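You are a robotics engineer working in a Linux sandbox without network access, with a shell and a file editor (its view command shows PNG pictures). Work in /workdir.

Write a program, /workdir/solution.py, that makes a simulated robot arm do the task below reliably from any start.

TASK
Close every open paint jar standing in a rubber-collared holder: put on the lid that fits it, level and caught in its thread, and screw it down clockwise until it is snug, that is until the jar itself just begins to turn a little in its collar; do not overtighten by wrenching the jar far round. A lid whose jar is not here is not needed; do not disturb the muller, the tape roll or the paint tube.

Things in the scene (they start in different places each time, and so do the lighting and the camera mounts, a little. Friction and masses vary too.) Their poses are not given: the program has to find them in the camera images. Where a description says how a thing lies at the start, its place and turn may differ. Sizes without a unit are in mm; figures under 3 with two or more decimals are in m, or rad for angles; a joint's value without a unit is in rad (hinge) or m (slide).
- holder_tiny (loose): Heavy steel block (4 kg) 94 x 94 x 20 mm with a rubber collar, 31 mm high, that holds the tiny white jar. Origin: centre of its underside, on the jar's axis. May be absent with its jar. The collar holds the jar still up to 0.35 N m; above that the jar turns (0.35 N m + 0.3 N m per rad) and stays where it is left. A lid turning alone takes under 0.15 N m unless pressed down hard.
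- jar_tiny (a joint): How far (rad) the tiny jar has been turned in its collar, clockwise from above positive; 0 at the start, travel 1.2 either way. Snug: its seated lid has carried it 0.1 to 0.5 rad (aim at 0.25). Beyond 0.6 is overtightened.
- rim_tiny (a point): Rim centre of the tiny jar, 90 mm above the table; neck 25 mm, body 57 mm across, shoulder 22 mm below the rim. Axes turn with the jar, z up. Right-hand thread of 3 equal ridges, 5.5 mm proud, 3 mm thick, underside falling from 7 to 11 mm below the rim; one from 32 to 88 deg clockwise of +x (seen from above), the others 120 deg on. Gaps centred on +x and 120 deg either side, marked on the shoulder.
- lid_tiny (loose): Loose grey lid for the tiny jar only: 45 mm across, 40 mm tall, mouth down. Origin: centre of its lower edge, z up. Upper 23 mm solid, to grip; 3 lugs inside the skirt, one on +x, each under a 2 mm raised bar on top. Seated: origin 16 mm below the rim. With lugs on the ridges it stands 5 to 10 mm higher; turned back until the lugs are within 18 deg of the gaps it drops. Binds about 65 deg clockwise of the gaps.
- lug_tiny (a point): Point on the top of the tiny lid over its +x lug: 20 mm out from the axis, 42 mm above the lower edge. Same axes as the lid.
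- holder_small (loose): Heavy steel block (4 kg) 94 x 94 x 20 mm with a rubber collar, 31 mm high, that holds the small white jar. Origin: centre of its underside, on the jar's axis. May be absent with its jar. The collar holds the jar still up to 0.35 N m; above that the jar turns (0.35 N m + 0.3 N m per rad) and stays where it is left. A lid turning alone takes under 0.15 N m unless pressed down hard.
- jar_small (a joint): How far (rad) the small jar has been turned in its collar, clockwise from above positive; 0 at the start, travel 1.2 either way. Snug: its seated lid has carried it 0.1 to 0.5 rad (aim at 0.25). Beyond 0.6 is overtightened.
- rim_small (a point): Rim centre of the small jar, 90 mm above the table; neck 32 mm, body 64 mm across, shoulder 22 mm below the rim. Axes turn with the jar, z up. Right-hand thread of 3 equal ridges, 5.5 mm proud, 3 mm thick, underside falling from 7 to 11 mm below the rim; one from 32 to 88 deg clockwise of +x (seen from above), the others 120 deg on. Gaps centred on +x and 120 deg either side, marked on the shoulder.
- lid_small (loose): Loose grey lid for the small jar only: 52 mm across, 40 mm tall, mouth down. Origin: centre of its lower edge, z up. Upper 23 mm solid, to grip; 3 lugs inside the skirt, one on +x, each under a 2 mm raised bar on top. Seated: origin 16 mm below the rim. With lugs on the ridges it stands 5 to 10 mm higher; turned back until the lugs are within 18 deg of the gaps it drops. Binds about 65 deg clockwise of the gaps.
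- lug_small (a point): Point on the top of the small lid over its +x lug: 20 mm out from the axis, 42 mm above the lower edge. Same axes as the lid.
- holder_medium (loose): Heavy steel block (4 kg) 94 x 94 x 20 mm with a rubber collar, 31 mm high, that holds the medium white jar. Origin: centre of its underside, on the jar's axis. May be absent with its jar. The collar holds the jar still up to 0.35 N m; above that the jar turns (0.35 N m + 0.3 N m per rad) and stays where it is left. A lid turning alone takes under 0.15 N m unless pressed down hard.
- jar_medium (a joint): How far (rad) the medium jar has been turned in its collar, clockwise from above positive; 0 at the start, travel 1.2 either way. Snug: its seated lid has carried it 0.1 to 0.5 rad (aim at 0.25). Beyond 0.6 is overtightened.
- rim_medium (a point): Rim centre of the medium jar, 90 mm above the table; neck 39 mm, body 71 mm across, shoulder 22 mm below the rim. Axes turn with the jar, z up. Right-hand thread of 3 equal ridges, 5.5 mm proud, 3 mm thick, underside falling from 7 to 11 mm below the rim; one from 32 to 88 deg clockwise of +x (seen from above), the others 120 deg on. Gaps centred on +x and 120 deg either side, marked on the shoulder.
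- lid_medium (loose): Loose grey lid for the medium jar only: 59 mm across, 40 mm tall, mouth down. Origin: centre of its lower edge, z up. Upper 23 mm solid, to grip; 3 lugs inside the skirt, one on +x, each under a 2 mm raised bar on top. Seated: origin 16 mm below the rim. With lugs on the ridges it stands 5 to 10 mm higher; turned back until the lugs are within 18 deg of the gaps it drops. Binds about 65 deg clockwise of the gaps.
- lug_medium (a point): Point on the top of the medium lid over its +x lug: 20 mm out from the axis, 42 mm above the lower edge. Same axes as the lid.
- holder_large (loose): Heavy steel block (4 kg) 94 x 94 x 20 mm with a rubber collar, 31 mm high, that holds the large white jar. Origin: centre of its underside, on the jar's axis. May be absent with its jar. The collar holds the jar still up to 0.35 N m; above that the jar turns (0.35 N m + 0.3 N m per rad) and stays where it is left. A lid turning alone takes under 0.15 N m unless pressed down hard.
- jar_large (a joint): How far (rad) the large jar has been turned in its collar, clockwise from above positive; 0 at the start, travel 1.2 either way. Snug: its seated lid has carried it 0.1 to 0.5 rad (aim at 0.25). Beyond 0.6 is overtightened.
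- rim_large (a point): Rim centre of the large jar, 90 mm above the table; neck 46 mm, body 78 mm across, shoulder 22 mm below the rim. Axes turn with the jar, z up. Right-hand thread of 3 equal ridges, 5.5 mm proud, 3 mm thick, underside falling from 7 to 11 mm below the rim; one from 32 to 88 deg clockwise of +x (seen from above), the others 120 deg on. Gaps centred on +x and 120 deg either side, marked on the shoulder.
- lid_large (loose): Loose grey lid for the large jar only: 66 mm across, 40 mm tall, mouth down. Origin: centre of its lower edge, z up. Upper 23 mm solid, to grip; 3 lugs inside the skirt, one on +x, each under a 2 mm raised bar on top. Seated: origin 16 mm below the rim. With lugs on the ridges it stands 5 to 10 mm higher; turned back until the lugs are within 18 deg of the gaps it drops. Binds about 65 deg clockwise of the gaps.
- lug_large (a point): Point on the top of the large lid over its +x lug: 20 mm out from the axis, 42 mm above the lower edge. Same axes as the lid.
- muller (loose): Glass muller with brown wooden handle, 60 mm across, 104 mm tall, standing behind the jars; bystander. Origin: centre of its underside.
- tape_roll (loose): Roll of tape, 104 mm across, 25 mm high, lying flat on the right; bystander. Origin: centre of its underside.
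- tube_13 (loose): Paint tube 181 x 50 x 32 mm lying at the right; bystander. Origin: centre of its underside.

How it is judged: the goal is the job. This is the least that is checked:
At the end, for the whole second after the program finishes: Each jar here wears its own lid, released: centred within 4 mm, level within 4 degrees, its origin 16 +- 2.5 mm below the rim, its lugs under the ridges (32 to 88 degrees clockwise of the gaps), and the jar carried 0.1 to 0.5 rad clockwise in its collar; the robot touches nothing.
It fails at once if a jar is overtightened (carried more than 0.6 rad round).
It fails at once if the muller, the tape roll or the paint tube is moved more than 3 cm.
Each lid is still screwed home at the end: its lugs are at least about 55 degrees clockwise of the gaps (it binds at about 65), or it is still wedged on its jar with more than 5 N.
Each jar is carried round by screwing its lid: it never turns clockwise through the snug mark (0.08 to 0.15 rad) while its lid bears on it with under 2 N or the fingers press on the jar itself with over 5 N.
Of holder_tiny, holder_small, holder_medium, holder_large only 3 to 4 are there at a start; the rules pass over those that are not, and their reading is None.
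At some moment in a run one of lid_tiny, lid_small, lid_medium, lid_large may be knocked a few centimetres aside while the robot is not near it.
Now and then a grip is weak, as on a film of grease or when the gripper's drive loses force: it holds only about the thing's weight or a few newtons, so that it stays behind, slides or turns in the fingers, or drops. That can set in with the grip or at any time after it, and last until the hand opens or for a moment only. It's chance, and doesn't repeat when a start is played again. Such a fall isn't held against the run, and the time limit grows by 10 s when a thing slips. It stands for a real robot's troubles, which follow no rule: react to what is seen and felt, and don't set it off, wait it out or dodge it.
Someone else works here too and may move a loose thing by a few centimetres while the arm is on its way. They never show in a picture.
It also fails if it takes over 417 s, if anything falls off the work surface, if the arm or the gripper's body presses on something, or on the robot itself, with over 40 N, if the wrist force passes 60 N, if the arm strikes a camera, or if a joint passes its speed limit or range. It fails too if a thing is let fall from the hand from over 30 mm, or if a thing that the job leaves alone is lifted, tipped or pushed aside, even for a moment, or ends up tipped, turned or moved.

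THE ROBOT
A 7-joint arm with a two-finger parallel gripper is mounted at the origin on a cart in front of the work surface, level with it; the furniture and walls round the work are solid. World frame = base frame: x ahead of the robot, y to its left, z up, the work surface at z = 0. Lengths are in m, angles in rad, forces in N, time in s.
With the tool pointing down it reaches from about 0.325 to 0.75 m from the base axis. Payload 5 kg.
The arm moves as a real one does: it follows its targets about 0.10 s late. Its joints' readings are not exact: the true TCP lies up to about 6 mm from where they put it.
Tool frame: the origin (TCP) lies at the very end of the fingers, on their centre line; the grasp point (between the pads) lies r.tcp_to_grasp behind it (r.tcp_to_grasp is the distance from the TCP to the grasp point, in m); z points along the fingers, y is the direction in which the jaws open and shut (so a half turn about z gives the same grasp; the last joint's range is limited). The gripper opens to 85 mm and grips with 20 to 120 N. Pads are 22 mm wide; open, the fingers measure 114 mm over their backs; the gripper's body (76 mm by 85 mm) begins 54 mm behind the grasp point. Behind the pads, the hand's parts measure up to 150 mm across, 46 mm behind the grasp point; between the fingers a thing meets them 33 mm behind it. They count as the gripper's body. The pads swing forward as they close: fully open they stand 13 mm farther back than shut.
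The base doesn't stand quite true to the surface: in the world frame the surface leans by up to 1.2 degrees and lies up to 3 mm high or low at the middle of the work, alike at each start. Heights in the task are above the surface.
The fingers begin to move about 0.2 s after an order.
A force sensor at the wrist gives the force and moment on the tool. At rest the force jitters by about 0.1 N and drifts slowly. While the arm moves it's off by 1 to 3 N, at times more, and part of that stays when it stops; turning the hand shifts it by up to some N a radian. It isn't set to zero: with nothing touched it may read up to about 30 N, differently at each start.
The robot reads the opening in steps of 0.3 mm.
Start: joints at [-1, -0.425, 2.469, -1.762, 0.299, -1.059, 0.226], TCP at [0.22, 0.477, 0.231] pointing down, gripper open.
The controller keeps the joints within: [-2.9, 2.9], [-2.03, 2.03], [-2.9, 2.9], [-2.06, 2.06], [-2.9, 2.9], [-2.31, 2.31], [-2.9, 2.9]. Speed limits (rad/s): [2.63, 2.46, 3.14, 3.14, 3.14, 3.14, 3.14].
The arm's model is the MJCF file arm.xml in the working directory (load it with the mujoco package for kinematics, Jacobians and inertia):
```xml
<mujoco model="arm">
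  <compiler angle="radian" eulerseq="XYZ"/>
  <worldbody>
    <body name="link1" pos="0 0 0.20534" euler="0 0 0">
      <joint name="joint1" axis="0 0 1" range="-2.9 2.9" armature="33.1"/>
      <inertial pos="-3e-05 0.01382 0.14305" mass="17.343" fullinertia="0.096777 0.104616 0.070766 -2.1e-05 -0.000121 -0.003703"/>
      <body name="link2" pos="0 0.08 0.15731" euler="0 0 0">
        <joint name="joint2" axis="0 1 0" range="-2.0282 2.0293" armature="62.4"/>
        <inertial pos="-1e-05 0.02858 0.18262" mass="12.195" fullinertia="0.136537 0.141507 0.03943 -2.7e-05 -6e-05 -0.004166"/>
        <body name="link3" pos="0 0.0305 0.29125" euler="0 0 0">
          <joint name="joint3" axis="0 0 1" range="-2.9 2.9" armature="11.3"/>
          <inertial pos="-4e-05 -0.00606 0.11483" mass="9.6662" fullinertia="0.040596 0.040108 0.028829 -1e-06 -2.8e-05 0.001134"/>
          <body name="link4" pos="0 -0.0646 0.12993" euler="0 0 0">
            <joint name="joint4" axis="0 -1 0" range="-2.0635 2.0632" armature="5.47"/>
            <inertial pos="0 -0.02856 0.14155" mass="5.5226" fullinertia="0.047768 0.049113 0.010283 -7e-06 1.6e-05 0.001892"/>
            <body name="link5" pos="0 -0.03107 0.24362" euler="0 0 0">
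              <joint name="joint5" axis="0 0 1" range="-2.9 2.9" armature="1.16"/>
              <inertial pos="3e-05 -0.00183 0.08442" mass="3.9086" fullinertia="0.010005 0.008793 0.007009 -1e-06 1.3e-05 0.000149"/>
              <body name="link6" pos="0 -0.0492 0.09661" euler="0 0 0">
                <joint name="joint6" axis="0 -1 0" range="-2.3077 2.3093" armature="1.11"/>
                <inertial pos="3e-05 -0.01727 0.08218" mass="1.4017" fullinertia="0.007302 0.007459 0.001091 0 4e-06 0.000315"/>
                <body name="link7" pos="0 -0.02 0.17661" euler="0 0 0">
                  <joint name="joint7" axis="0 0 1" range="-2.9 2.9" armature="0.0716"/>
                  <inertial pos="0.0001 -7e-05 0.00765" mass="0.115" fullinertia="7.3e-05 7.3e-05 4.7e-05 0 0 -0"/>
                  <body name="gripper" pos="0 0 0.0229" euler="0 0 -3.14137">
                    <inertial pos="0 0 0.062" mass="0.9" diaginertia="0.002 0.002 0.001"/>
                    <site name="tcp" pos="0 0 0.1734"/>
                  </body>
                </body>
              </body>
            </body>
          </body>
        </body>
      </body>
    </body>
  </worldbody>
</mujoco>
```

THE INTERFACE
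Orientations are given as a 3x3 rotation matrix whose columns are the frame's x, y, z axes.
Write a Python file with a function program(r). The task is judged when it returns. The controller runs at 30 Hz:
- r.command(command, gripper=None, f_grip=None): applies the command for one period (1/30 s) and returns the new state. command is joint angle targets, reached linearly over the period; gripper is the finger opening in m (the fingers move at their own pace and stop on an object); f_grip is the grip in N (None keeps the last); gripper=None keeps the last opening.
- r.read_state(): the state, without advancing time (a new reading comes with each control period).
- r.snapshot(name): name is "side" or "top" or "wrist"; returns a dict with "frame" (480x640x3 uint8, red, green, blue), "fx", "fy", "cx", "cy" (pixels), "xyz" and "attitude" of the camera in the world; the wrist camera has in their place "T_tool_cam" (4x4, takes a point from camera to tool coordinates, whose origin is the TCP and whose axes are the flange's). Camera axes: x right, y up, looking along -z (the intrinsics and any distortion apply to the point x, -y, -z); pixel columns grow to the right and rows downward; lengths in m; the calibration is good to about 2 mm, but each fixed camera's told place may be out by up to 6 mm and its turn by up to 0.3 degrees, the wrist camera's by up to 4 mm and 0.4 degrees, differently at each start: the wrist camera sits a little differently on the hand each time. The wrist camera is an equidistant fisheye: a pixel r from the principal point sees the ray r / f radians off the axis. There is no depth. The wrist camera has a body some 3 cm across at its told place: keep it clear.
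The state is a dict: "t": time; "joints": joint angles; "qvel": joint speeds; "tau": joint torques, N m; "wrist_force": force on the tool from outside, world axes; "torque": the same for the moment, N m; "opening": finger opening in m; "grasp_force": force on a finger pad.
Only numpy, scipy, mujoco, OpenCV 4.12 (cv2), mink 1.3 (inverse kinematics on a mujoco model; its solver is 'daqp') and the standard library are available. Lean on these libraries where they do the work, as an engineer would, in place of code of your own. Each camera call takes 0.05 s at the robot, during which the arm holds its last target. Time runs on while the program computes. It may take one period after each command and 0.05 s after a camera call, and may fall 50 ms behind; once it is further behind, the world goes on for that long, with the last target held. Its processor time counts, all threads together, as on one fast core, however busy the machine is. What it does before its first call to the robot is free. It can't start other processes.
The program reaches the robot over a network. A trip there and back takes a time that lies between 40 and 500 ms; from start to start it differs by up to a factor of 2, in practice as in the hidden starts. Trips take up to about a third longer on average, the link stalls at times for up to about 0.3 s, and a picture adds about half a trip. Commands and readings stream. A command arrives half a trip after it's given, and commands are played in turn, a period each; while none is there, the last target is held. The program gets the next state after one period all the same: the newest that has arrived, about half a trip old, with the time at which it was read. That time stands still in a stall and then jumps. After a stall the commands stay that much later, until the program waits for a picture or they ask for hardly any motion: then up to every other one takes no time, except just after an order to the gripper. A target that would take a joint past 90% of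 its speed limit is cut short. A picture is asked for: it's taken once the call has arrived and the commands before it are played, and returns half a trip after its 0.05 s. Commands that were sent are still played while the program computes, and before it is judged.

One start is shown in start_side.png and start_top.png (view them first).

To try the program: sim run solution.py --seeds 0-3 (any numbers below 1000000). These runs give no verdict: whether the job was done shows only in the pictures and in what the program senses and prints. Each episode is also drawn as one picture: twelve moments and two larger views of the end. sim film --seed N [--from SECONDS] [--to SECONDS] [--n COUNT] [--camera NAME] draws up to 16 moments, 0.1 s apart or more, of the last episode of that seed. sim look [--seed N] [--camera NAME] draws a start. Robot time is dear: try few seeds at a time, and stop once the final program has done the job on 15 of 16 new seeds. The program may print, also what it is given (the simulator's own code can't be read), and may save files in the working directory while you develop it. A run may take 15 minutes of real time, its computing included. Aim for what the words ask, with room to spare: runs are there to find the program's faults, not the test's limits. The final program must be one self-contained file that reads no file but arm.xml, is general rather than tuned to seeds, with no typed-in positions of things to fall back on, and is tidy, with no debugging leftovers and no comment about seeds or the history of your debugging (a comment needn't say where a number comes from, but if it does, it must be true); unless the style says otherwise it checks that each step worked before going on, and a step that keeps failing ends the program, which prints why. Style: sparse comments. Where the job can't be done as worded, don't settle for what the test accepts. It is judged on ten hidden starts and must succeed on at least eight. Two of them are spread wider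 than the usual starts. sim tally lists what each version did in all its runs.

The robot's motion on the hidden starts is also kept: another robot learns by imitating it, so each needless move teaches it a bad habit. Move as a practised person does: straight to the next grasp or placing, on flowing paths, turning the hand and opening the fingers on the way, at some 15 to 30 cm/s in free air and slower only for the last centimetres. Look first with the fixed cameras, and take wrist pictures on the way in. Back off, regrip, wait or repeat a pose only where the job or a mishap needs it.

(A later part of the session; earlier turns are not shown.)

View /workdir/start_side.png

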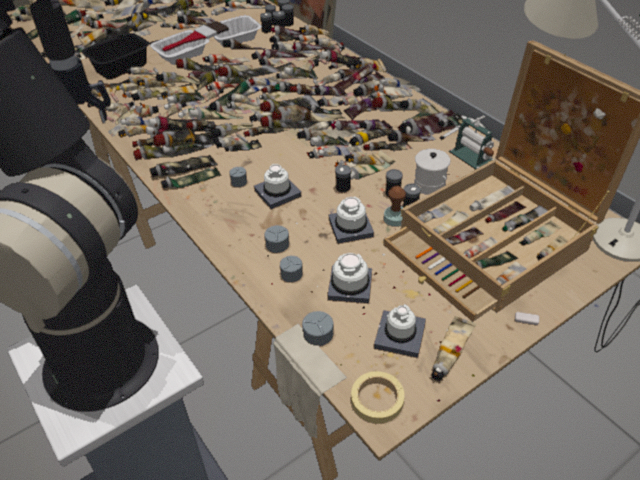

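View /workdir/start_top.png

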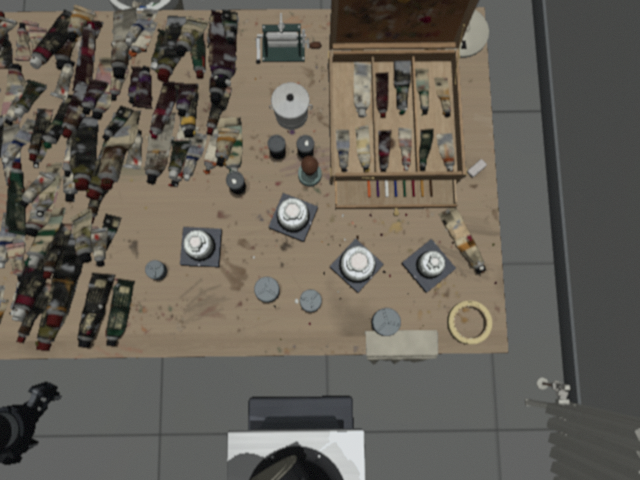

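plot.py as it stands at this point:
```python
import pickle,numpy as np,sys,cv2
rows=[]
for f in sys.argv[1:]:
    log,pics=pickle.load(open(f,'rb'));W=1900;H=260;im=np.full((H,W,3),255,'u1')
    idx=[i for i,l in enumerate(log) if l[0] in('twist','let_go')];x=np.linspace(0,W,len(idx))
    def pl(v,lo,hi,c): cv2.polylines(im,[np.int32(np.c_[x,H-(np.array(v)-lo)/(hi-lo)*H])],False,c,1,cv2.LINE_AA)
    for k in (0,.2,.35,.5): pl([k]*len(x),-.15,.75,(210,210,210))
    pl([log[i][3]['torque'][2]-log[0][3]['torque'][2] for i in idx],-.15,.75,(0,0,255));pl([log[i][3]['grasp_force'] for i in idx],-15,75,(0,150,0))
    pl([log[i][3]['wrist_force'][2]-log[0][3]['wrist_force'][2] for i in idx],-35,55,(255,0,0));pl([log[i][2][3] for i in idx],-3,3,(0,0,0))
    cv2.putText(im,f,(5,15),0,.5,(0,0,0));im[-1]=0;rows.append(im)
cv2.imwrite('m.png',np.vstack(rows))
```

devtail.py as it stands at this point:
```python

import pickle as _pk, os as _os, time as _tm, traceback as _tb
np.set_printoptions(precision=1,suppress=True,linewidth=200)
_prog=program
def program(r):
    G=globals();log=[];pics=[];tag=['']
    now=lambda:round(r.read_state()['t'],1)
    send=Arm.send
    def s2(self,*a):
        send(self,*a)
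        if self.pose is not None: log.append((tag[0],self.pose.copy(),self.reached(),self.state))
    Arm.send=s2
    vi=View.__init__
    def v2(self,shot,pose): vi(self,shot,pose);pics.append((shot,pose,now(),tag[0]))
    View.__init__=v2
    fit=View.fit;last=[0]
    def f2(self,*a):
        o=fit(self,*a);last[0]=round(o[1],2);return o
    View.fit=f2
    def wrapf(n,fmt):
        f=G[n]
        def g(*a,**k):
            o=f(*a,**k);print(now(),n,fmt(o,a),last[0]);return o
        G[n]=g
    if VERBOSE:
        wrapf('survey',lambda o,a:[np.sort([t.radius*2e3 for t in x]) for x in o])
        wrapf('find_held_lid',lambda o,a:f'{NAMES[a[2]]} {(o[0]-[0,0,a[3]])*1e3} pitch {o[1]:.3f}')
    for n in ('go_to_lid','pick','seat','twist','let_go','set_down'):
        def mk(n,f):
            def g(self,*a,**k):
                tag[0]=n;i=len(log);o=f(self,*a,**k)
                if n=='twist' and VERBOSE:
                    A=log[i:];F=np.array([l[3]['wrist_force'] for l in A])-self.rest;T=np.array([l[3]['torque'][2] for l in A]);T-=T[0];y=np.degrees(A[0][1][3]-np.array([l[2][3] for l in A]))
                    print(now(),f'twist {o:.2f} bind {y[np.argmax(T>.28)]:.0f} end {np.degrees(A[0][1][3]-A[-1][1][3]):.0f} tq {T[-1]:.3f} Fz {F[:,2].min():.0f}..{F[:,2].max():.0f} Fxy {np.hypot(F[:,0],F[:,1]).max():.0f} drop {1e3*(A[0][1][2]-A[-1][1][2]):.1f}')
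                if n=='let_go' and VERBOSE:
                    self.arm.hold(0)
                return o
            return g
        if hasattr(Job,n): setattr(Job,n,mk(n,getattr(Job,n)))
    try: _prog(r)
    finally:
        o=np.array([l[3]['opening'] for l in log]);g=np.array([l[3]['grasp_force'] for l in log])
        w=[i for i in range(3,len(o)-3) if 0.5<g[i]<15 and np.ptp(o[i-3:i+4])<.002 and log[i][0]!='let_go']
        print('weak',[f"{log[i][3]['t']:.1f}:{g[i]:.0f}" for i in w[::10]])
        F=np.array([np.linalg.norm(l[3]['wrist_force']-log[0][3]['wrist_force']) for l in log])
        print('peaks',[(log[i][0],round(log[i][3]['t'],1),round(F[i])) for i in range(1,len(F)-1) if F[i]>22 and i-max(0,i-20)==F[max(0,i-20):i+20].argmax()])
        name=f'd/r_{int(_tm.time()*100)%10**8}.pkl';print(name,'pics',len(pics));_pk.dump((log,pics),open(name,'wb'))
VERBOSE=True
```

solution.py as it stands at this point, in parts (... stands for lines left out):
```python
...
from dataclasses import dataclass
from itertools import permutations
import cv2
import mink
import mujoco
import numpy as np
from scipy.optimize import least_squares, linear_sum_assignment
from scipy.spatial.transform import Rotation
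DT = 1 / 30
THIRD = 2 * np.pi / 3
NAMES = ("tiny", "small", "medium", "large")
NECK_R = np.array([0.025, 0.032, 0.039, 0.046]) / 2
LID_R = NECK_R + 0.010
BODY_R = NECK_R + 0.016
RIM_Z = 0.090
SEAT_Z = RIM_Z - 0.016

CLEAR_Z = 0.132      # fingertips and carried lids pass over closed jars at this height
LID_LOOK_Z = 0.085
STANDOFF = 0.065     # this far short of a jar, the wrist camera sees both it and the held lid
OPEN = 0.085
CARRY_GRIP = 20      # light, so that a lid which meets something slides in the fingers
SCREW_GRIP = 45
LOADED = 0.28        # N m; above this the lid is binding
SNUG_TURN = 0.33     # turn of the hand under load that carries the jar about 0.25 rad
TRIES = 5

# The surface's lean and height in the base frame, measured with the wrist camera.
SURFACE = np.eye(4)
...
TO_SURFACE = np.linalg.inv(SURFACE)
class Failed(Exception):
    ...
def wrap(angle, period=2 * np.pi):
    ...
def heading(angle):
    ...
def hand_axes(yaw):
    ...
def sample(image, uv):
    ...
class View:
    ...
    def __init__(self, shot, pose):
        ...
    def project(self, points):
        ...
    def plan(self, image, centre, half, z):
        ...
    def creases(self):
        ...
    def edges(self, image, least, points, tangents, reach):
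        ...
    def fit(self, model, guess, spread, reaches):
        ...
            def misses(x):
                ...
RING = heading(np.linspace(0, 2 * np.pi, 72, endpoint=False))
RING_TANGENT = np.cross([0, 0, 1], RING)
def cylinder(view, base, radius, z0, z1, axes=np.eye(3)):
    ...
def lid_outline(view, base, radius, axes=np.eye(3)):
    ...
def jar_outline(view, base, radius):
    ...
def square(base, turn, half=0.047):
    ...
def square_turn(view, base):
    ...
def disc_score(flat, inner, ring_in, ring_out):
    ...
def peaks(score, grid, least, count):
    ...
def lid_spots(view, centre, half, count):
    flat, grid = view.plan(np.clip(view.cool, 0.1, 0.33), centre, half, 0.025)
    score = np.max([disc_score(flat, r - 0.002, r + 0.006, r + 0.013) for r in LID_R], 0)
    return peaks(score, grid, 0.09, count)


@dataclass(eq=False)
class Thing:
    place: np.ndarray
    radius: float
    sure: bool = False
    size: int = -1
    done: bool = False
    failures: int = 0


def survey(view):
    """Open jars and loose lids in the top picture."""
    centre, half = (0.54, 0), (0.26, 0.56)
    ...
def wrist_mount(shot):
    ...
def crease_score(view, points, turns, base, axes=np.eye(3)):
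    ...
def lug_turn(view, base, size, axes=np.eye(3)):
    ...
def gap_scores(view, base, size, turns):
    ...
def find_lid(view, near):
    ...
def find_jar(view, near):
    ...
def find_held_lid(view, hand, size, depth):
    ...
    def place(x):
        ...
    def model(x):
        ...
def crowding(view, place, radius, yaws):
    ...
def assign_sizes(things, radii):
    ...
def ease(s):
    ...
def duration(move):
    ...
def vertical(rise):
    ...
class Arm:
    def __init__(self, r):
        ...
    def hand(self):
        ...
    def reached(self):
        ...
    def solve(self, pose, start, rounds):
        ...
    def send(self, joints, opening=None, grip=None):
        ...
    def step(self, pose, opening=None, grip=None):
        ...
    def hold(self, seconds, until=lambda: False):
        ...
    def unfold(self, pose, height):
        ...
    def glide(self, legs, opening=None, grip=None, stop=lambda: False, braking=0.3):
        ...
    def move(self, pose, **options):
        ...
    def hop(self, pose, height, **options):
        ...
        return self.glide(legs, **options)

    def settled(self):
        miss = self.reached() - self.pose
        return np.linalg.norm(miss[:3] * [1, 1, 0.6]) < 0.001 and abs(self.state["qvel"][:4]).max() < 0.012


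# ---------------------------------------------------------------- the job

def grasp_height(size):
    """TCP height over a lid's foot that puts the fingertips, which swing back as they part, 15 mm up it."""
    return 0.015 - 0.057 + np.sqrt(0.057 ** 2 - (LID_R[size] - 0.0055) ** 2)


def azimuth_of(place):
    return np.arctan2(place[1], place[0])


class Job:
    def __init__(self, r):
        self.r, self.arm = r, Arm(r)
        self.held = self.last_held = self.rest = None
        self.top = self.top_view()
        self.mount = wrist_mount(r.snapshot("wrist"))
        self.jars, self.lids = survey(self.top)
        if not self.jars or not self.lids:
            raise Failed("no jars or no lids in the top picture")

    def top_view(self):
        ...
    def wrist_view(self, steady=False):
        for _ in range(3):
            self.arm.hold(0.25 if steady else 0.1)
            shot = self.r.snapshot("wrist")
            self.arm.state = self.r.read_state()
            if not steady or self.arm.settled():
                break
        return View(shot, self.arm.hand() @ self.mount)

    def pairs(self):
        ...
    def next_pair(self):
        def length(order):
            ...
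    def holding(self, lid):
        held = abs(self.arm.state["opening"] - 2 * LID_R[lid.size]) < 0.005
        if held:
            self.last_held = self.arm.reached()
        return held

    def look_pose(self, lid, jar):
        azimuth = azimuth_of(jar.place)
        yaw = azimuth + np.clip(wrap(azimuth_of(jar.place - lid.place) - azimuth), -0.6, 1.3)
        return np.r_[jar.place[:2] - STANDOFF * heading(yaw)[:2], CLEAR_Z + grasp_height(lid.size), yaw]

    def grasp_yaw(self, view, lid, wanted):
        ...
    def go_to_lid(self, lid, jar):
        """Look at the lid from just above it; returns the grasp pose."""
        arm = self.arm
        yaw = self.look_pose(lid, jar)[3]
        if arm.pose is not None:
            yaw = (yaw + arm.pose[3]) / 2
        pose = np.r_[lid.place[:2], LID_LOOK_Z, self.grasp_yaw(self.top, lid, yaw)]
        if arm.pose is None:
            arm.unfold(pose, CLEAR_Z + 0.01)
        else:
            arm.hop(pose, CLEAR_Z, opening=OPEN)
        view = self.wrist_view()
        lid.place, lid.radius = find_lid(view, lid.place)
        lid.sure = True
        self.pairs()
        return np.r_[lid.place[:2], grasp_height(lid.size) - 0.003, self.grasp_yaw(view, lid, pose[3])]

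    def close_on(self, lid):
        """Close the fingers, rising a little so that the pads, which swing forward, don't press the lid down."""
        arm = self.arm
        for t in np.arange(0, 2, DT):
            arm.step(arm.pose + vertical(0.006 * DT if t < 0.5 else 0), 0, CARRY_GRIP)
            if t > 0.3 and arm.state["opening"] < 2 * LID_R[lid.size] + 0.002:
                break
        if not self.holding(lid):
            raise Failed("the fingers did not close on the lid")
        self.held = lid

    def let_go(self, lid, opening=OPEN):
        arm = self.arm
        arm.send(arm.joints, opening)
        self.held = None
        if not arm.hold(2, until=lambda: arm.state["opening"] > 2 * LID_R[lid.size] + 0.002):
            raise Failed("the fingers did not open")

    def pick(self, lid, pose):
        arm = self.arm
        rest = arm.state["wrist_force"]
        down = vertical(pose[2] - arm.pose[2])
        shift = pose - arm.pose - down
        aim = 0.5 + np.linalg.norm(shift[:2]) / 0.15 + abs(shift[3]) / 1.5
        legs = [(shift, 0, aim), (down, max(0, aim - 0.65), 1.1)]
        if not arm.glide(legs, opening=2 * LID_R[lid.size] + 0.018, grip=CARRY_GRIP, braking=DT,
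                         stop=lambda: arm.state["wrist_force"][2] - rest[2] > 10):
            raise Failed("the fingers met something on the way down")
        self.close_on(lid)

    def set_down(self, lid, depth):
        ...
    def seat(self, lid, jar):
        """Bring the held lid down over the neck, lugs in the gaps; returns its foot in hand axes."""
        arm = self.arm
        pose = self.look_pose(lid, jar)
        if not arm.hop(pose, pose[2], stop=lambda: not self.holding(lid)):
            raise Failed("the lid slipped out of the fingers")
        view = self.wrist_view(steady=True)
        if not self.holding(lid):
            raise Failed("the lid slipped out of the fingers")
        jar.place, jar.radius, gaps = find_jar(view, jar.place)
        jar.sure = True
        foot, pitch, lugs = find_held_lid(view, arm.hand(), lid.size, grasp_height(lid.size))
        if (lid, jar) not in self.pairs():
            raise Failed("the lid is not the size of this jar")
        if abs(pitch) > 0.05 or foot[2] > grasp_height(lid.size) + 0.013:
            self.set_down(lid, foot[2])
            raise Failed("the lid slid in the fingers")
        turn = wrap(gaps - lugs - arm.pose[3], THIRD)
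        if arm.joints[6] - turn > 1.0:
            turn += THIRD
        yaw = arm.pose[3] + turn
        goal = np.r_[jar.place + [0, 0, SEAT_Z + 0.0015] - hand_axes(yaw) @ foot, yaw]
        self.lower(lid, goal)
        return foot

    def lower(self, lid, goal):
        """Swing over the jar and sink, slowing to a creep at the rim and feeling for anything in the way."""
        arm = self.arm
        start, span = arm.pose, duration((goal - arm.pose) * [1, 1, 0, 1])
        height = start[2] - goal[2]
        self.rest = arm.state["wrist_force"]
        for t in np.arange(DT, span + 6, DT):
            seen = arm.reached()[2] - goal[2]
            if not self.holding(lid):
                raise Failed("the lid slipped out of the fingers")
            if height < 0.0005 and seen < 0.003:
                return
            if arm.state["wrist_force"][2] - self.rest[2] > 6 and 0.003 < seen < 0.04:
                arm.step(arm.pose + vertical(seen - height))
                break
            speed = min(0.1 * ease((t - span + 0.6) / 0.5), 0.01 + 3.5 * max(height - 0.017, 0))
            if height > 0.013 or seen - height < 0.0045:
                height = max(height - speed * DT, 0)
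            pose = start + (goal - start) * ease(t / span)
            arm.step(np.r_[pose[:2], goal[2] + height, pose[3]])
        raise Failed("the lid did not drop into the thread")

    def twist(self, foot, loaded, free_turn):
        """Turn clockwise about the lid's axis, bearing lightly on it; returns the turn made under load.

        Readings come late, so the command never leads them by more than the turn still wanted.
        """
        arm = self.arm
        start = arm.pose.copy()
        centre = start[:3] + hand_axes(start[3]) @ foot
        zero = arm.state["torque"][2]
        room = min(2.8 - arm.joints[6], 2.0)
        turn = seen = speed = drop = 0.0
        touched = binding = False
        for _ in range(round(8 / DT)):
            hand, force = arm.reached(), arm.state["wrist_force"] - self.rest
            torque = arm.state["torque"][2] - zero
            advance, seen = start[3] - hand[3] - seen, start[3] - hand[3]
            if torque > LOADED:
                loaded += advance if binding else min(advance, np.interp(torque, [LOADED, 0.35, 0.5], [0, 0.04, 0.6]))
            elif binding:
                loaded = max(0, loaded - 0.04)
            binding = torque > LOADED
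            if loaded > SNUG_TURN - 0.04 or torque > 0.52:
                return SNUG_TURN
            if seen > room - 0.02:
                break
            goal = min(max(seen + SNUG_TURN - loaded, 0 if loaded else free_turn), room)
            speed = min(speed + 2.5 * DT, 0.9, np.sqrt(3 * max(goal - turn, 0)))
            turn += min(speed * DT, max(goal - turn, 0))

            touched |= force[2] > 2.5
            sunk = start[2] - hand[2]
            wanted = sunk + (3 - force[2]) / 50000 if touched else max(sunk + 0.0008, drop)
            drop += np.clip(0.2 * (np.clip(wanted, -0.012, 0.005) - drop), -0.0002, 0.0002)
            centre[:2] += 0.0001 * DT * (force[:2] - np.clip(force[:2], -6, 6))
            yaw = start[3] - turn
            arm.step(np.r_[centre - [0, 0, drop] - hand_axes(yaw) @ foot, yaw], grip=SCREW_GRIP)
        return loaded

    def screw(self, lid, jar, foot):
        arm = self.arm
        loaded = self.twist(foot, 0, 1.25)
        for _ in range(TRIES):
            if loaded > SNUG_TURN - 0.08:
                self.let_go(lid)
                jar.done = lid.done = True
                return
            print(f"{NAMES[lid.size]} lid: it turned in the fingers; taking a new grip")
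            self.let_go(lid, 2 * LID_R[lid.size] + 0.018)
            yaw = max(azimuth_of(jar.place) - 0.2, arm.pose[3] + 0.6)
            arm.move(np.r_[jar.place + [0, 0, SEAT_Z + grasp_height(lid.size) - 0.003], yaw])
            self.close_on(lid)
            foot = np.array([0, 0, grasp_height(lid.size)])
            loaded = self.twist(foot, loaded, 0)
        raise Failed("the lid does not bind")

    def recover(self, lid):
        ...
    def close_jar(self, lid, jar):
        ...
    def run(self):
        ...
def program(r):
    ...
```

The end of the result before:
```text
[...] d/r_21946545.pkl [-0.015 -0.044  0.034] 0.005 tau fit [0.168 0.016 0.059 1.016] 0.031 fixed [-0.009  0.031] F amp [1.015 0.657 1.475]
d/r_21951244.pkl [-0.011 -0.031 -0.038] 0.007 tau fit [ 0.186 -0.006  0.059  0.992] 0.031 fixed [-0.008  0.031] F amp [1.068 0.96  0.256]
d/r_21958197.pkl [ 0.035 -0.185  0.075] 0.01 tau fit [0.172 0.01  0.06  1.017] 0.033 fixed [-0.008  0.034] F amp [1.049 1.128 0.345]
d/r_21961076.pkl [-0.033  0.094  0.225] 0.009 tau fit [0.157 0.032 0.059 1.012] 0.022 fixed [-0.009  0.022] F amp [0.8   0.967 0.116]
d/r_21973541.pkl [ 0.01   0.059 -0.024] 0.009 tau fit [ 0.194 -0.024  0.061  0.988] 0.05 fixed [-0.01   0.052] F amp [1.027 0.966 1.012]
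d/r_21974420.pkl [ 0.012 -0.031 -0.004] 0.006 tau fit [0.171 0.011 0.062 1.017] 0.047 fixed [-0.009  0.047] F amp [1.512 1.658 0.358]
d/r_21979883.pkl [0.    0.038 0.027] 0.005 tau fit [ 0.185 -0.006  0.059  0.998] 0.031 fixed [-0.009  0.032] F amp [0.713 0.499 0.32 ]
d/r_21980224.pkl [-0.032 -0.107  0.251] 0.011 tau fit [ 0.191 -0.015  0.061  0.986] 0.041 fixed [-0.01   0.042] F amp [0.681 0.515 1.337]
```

```bash
cd /workdir; python - <<'E'
s=open('part2.py').read()
s=s.replace('''# ---------------------------------------------------------------- the job

''','''class TwistGauge:
    """Torque about the tool axis. The wrist sensor's zero swings with the hand's yaw, so it is fitted as a
    sine, to readings in free air and to the last joint's own torque, which is noisy but doesn't drift."""

    def __init__(self, arm):
        self.arm, self.previous = arm, arm.state
        self.normal, self.sums = np.diag([1e-3, 0.05, 0.05]), np.zeros(3)

    def terms(self):
        yaw = self.arm.reached()[3]
        return np.array([1, np.cos(yaw), np.sin(yaw)])

    def learn(self, load=0.0, weight=10):
        terms = self.terms()
        self.normal += weight * np.outer(terms, terms)
        self.sums += weight * terms * (self.arm.state["torque"][2] - load)

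    def read(self):
        now, before = self.arm.state, self.previous
        self.previous = now
        if 0.02 < now["t"] - before["t"] < 0.06 and now["qvel"][6] > 0.1:
            acceleration = (now["qvel"][6] - before["qvel"][6]) / (now["t"] - before["t"])
            self.learn(now["tau"][6] - 0.18 - 0.06 * acceleration, 1)
        return now["torque"][2] - self.terms() @ np.linalg.solve(self.normal, self.sums)


# ---------------------------------------------------------------- the job

''')
a=s.index("def grasp_height");b=s.index("def azimuth_of")
s=s[:a]+'''def grasp_height(width):
    """TCP height over a lid's foot that puts the fingertips, which swing back as they part, 15 mm up it."""
    return 0.015 - 0.057 + np.sqrt(0.057 ** 2 - (width / 2 - 0.0055) ** 2)


'''+s[b:]
a=s.index("    def close_on");b=s.index("    def let_go")
s=s[:a]+'''    def close_on(self, lid):
        """Close gently, rising as the pads swing forward so that they don't press the lid down."""
        arm = self.arm
        start, wide = arm.pose, lid.width + PLAY
        for t in np.arange(DT, 2, DT):
            rise = grasp_height(np.clip(wide - 0.04 * (t - 0.1), lid.width, wide)) - grasp_height(wide)
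            arm.step(start + vertical(rise), wide - 0.04 * t if t < 0.5 else 0, CARRY_GRIP)
            if t > 0.5 and arm.state["opening"] < lid.width + 0.002:
                break
        if not self.holding(lid):
            raise Failed("the fingers did not close on the lid")
        self.held = lid

'''+s[b:]
s=s.replace("grasp_height(lid.size) - 0.003","grasp_height(lid.width + PLAY)").replace("grasp_height(lid.size)","grasp_height(lid.width)")
s=s.replace("2 * LID_R[lid.size] + 0.018","lid.width + PLAY").replace("2 * LID_R[lid.size]","lid.width")
s=s.replace('''        self.held = self.last''','''        self.gauge = TwistGauge(self.arm)
        self.held = self.last''')
s=s.replace('''        return View(shot, self.arm.hand() @ self.mount)''','''        self.gauge.learn()
        return View(shot, self.arm.hand() @ self.mount)''')
s=s.replace('''        zero = arm.state["torque"][2]
''','').replace('arm.state["torque"][2] - zero','self.gauge.read()')
s=s.replace('''            if not self.holding(lid):
                raise Failed("the lid slipped out of the fingers")
            if height''','''            if not self.holding(lid):
                raise Failed("the lid slipped out of the fingers")
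            if seen > 0.025:
                self.rest = arm.state["wrist_force"]
            if 0.016 < seen < 0.03:
                self.gauge.learn(weight=3)
            if height''')
s=s.replace("> 6 and 0.003 < seen < 0.04:","> 6 and seen > 0.003:")
s=s.replace('''            self.close_on(lid)
            foot =''','''            self.gauge.learn()
            self.close_on(lid)
            foot =''')
s=s.replace("self.arm.hold(0.25 if steady else 0.1)","self.arm.hold(0.25 if steady else 0.15)")
open('part2.py','w').write(s)
s=open('part1.py').read()
s=s.replace("    failures: int = 0\n",'''    failures: int = 0

    @property
    def width(self):
        return 2 * LID_R[self.size]
''').replace("OPEN = 0.085\n","OPEN = 0.085\nPLAY = 0.016         # fingers come down this much wider than the lid\n")
open('part1.py','w').write(s)
s=open('devtail.py').read()
s=s.replace("T=np.array([l[3]['torque'][2] for l in A]);T-=T[0];","c=np.linalg.solve(self.gauge.normal,self.gauge.sums);T=np.array([l[3]['torque'][2]-c@[1,np.cos(l[2][3]),np.sin(l[2][3])] for l in A]);")
s=s.replace("    try: _prog(r)\n","""    seen={};fj=find_jar
    def fj2(*a):
        o=fj(*a);seen[round(o[1],4)]=o;return o
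    G['find_jar']=fj2
    run=Job.run
    def run2(self):
        run(self);tag[0]='tour';arm=self.arm;print('done at',now())
        if not TOUR: return
        for jar in sorted(self.jars,key=lambda j:j.place[1])[::1 if arm.pose[1]<0 else -1]:
            az=azimuth_of(jar.place);base,_,gap=seen[round(BODY_R[jar.size],4)]
            arm.hop(np.r_[jar.place[:2]-.05*heading(az)[:2],.16,az],.16);v=self.wrist_view(True)
            h,_=v.fit(lambda x:[(v.cool,.15,*square(x[:3],x[3]))],np.r_[base,gap],np.r_[.01,.01,.001,.2],(10,3,2))
            def mdl(x): return [(v.cool,.03,*cylinder(v,x,LID_R[jar.size],0,.038))]
            x,g=v.fit(mdl,h[:3]+[0,0,SEAT_Z],np.full(3,.01),(8,3,2))
            lug=lug_turn(v,h[:3]+[0,0,SEAT_Z],jar.size);ang=np.degrees((h[3]-lug)%THIRD)
            print('TOUR',NAMES[jar.size],'holder moved',(h[:2]-base[:2])*1e3,'lid',(x-h[:3]-[0,0,SEAT_Z])*1e3,round(g,2),f'lug {ang:.0f} -> jar {np.radians(ang-65):.2f}')
    Job.run=run2
    try: _prog(r)
""").replace("VERBOSE=True","VERBOSE=True\nTOUR=True")
open('devtail.py','w').write(s)
E
cat part1.py part2.py > solution.py;cat solution.py devtail.py > dev.py; rm d/r_*; sim run dev.py --seeds 5,6,9,10
```

```text
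seed 5: ran (52.21 s, 0.41 s of it while the program computed)
  peaks (forces smoothed over 0.04 s; joint_speed as a share of its limit): {'wrist_N': 12.51, 'joint_speed': 0.72}
  printed:
    0.9 survey [array([56.8, 63.7, 70.4]), array([44.1, 51.4, 58. , 66.9])] 1.0
    8.6 find_held_lid tiny [-0.4  0.1  0.1] pitch -0.000 0.71
    14.1 twist 0.33 bind 64 end 83 tq 0.425 Fz 1..10 Fxy 4 drop 0.2
    21.9 find_held_lid small [-0.1  0.1  0.5] pitch -0.000 0.89
    27.3 twist 0.33 bind 63 end 81 tq 0.420 Fz -0..11 Fxy 3 drop 1.0
    35.8 find_held_lid medium [-2.5  0.   0.1] pitch -0.000 0.56
    42.0 twist 0.33 bind 75 end 93 tq 0.434 Fz -0..13 Fxy 3 drop 2.0
    done at 43.5
    TOUR tiny holder moved [ 0.8 -0.1] lid [-1.1 -0.5 13.3] 0.21 lug 83 -> jar 0.31
    TOUR medium holder moved [-0.2 -1. ] lid [ 1.2 -0.6  4.6] 0.28 lug 82 -> jar 0.29
    TOUR small holder moved [ 0.3 -0.1] lid [-0.5  1.5 14.3] 0.18 lug 79 -> jar 0.25
    weak []
    peaks []
    d/r_22021772.pkl pics 11
seed 6: ran (73.56 s, 0.48 s of it while the program computed)
  peaks (forces smoothed over 0.04 s; joint_speed as a share of its limit): {'wrist_N': 12.27, 'joint_speed': 0.63}; upsets: ['lid_tiny knocked at 37.0 s']
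  printed:
    0.8 survey [array([56.3, 62.6, 70. , 75.8]), array([45.5, 50.5, 59. , 66.1])] 1.0
    8.6 find_held_lid medium [-0.1  0.   0.2] pitch 0.000 0.78
    14.6 twist 0.33 bind 63 end 81 tq 0.423 Fz -5..9 Fxy 7 drop 1.0
    23.6 find_held_lid tiny [-0.1  0.   0.2] pitch -0.000 0.9
    29.7 twist 0.33 bind 64 end 82 tq 0.427 Fz -2..13 Fxy 7 drop 0.6
    38.8 find_held_lid large [ 0.  -0.   0.4] pitch 0.000 0.61
    44.6 twist 0.33 bind 65 end 83 tq 0.436 Fz -6..15 Fxy 7 drop 0.8
    53.5 find_held_lid small [-0.2  0.   0.5] pitch -0.000 0.67
    59.5 twist 0.33 bind 64 end 82 tq 0.420 Fz -2..11 Fxy 6 drop 0.8
    done at 61.0
    TOUR large holder moved [ 0.4 -0.4] lid [-0.2  0.4  2.6] 0.42 lug 81 -> jar 0.28
    TOUR medium holder moved [-0.1 -0.5] lid [ 0.6 -0.2 -0.7] 0.33 lug 81 -> jar 0.28
    TOUR small holder moved [-0.7 -0.2] lid [0.5 0.  2.9] 0.29 lug 81 -> jar 0.28
    TOUR tiny holder moved [ 0.1 -0.1] lid [-0.3  0.1  9.7] 0.39 lug 81 -> jar 0.28
    weak []
    peaks []
    d/r_22025031.pkl pics 14
seed 9: ran (59.15 s, 0.55 s of it while the program computed)
  peaks (forces smoothed over 0.04 s; joint_speed as a share of its limit): {'wrist_N': 34.5, 'joint_speed': 0.63}; upsets: ['lid_tiny was moved 22 mm at 3.3 s', 'lid_large knocked at 43.3 s']
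  printed:
    1.1 survey [array([58.2, 64.8, 78.2]), array([44.9, 51. , 61.3, 66.8])] 0.99
    9.1 find_held_lid tiny [-0.2 -0.  -0.1] pitch -0.000 0.79
    tiny lid: the lid did not drop into the thread 12.3 [0.6 0.2 0.1 0.1]
    14.7 find_held_lid tiny [-1.1  0.1  5.6] pitch -0.000 0.68
    20.6 twist 0.33 bind 67 end 85 tq 0.415 Fz -4..15 Fxy 4 drop 0.6
    28.7 find_held_lid large [ 0.2 -0.   0.7] pitch -0.000 0.67
    34.5 twist 0.33 bind 64 end 81 tq 0.421 Fz -6..10 Fxy 5 drop 1.3
    43.5 find_held_lid small [-1.5  0.   0.5] pitch -0.000 0.89
    49.4 twist 0.33 bind 66 end 83 tq 0.422 Fz -6..11 Fxy 5 drop 1.0
    done at 51.1
    TOUR small holder moved [ 0.7 -0.5] lid [-0.7  0.2  8.7] 0.28 lug 82 -> jar 0.29
    TOUR large holder moved [0.4 0.2] lid [2.9 0.8 9.1] 0.18 lug 81 -> jar 0.28
    TOUR tiny holder moved [0.4 0.8] lid [-0.9 -0.  14.8] 0.32 lug 82 -> jar 0.30
    weak ['9.8:8']
    peaks [('seat', 12.6, 36)]
    d/r_22020270.pkl pics 12
seed 10: ran (53.15 s, 0.5 s of it while the program computed)
  peaks (forces smoothed over 0.04 s; joint_speed as a share of its limit): {'wrist_N': 14.76, 'joint_speed': 0.63}; upsets: ['lid_small knocked at 17.9 s']
  printed:
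    0.8 survey [array([64.3, 71.4, 78.5]), array([45.3, 51.3, 59.7, 66.5])] 1.0
    8.5 find_held_lid small [-0.6 -0.   1. ] pitch 0.000 0.71
    14.8 twist 0.33 bind 64 end 83 tq 0.415 Fz -4..15 Fxy 5 drop 1.3
    22.7 find_held_lid medium [-0.8  0.   0.6] pitch 0.000 0.76
    28.5 twist 0.33 bind 64 end 82 tq 0.405 Fz -2..12 Fxy 5 drop 0.8
    36.9 find_held_lid large [-1.1  0.   0.5] pitch 0.000 0.58
    42.4 twist 0.33 bind 62 end 80 tq 0.415 Fz 0..13 Fxy 4 drop 0.7
    done at 44.0
    TOUR large holder moved [0.5 0. ] lid [-0.  -0.6  0.4] 0.42 lug 80 -> jar 0.25
    TOUR small holder moved [-0.3  0.1] lid [0.4 0.2 1.3] 0.29 lug 82 -> jar 0.30
    TOUR medium holder moved [ 0.5 -0.2] lid [0.1 0.7 1.9] 0.38 lug 80 -> jar 0.26
    weak []
    peaks []
    d/r_22018177.pkl pics 11
seed 5 drawn, picture: /workdir/pics/film_28_5.png
seed 6 drawn, picture: /workdir/pics/film_28_6.png
seed 9 drawn, picture: /workdir/pics/film_28_9.png
seed 10 drawn, picture: /workdir/pics/film_28_10.png
4 run
```

```bash
cd /workdir; cat > pv.py <<'E'
import pickle,numpy as np,sys,cv2
A=[]
for a in sys.argv[1:]:
    f,idx=a.split(':');log,pics=pickle.load(open(f'd/r_{f}.pkl','rb'))
    for i in idx.split(','):
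        im=(255*(pics[int(i)][0]['frame'][...,::-1]/255)**.75).astype('u1');cv2.putText(im,f'{f} {i} {pics[int(i)][2]}',(5,15),0,.5,(0,0,255));A.append(im)
while len(A)%3:A.append(A[0]*0)
cv2.imwrite('m.png',np.vstack([np.hstack(A[i:i+3]) for i in range(0,len(A),3)]))
E
python pv.py 22021772:6,7,8,9,10 22020270:4; python plot.py d/r_22021772.pkl; cp m.png m2.png; python pv.py 22021772:6,7,8,9,10 22020270:4; python -c "
import cv2,numpy as np;cv2.imwrite('m.png',np.vstack([cv2.imread('m2.png'),cv2.imread('m.png')[:,:1900]]))"
```

View /workdir/m.png

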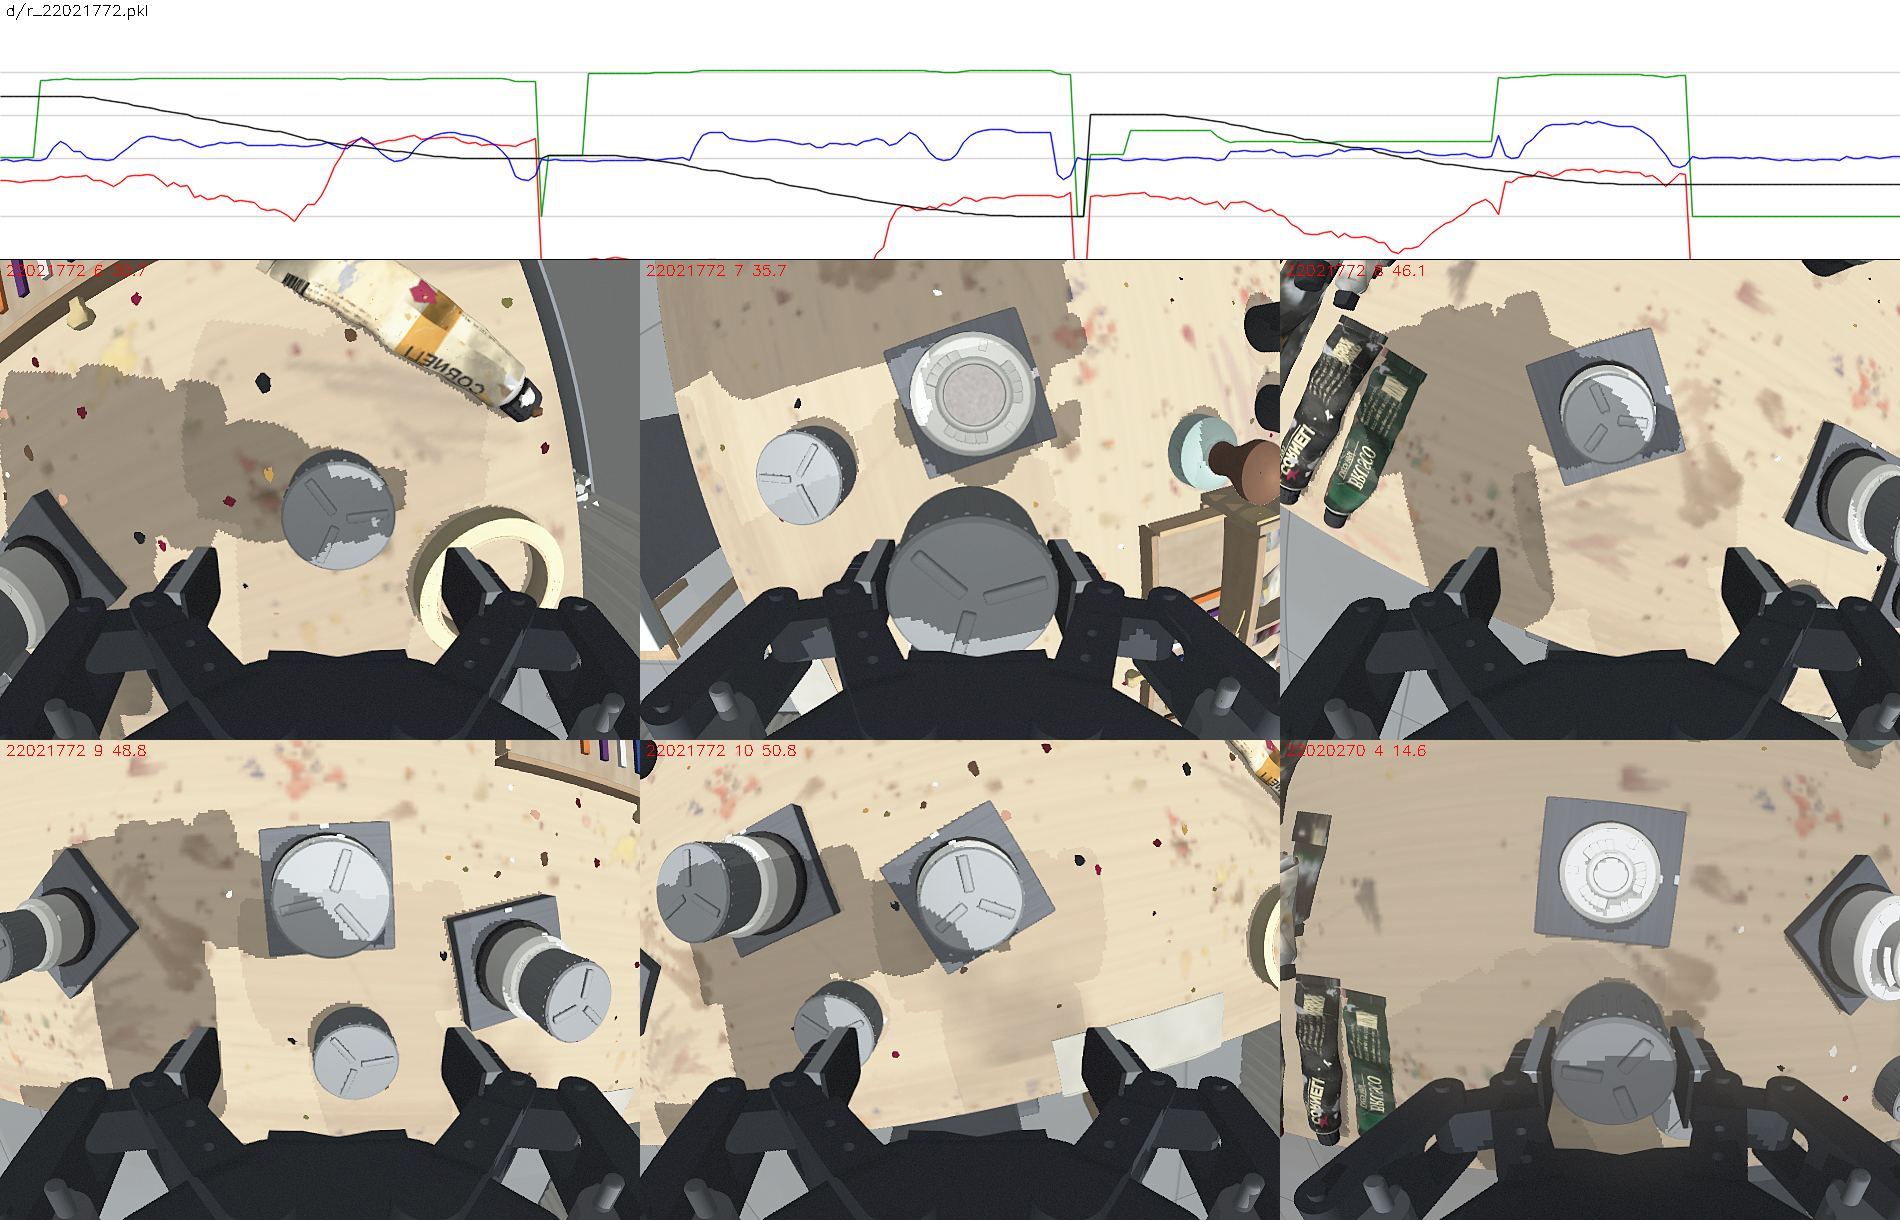

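```bash
cd /workdir; cat > droptail.py <<'E'

import pickle as _pk,time as _tm
def program(r):
    j=Job(r);arm=j.arm;pics=[]
    for k in range(len(j.jars)):
        lid,jar=j.next_pair()
        try:
            j.pick(lid,j.go_to_lid(lid,jar));pose=j.look_pose(lid,jar)
            if k%4==3:
                n=[0]
                def stop():
                    n[0]+=1
                    if n[0]==42: arm.send(arm.joints,OPEN)
                    return n[0]>55
                arm.hop(pose,pose[2],stop=stop)
            else:
                if k%4==2: pose[:2]=(pose[:2]+jar.place[:2])/2
                arm.hop(pose,pose[2]);arm.send(arm.joints,OPEN)
            arm.hold(1);j.held=None;arm.move(arm.pose+vertical(.02));v=j.wrist_view();pics.append((v.shot,v.pose,k,''))
        except Failed as e: print(e)
        jar.done=True
    name=f'd/r_{int(_tm.time()*100)%10**8}.pkl';print(name);_pk.dump(([],pics),open(name,'wb'))
E
cat solution.py droptail.py > drop.py; sim run drop.py --seeds 0,2,4,6
```

```text
seed 0: ran (40.83 s, 0.16 s of it while the program computed)
  peaks (forces smoothed over 0.04 s; joint_speed as a share of its limit): {'wrist_N': 9.57, 'joint_speed': 0.63}
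  printed:
    d/r_22044966.pkl
seed 2: ran (39.82 s, 0.12 s of it while the program computed)
  peaks (forces smoothed over 0.04 s; joint_speed as a share of its limit): {'wrist_N': 17.79, 'joint_speed': 0.63}; upsets: ['lid_tiny was moved 19 mm at 3.4 s']
  printed:
    d/r_22042893.pkl
seed 4: ran (39.49 s, 0.18 s of it while the program computed)
  peaks (forces smoothed over 0.04 s; joint_speed as a share of its limit): {'wrist_N': 10.3, 'joint_speed': 0.63}
  printed:
    d/r_22045614.pkl
seed 6: ran (39.36 s, 0.18 s of it while the program computed)
  peaks (forces smoothed over 0.04 s; joint_speed as a share of its limit): {'wrist_N': 9.53, 'joint_speed': 0.63}; upsets: ['lid_tiny knocked at 25.7 s']
  printed:
    d/r_22044259.pkl
seed 0 drawn, picture: /workdir/pics/film_32_0.png
seed 2 drawn, picture: /workdir/pics/film_32_2.png
seed 4 drawn, picture: /workdir/pics/film_32_4.png
seed 6 drawn, picture: /workdir/pics/film_32_6.png
4 run
```

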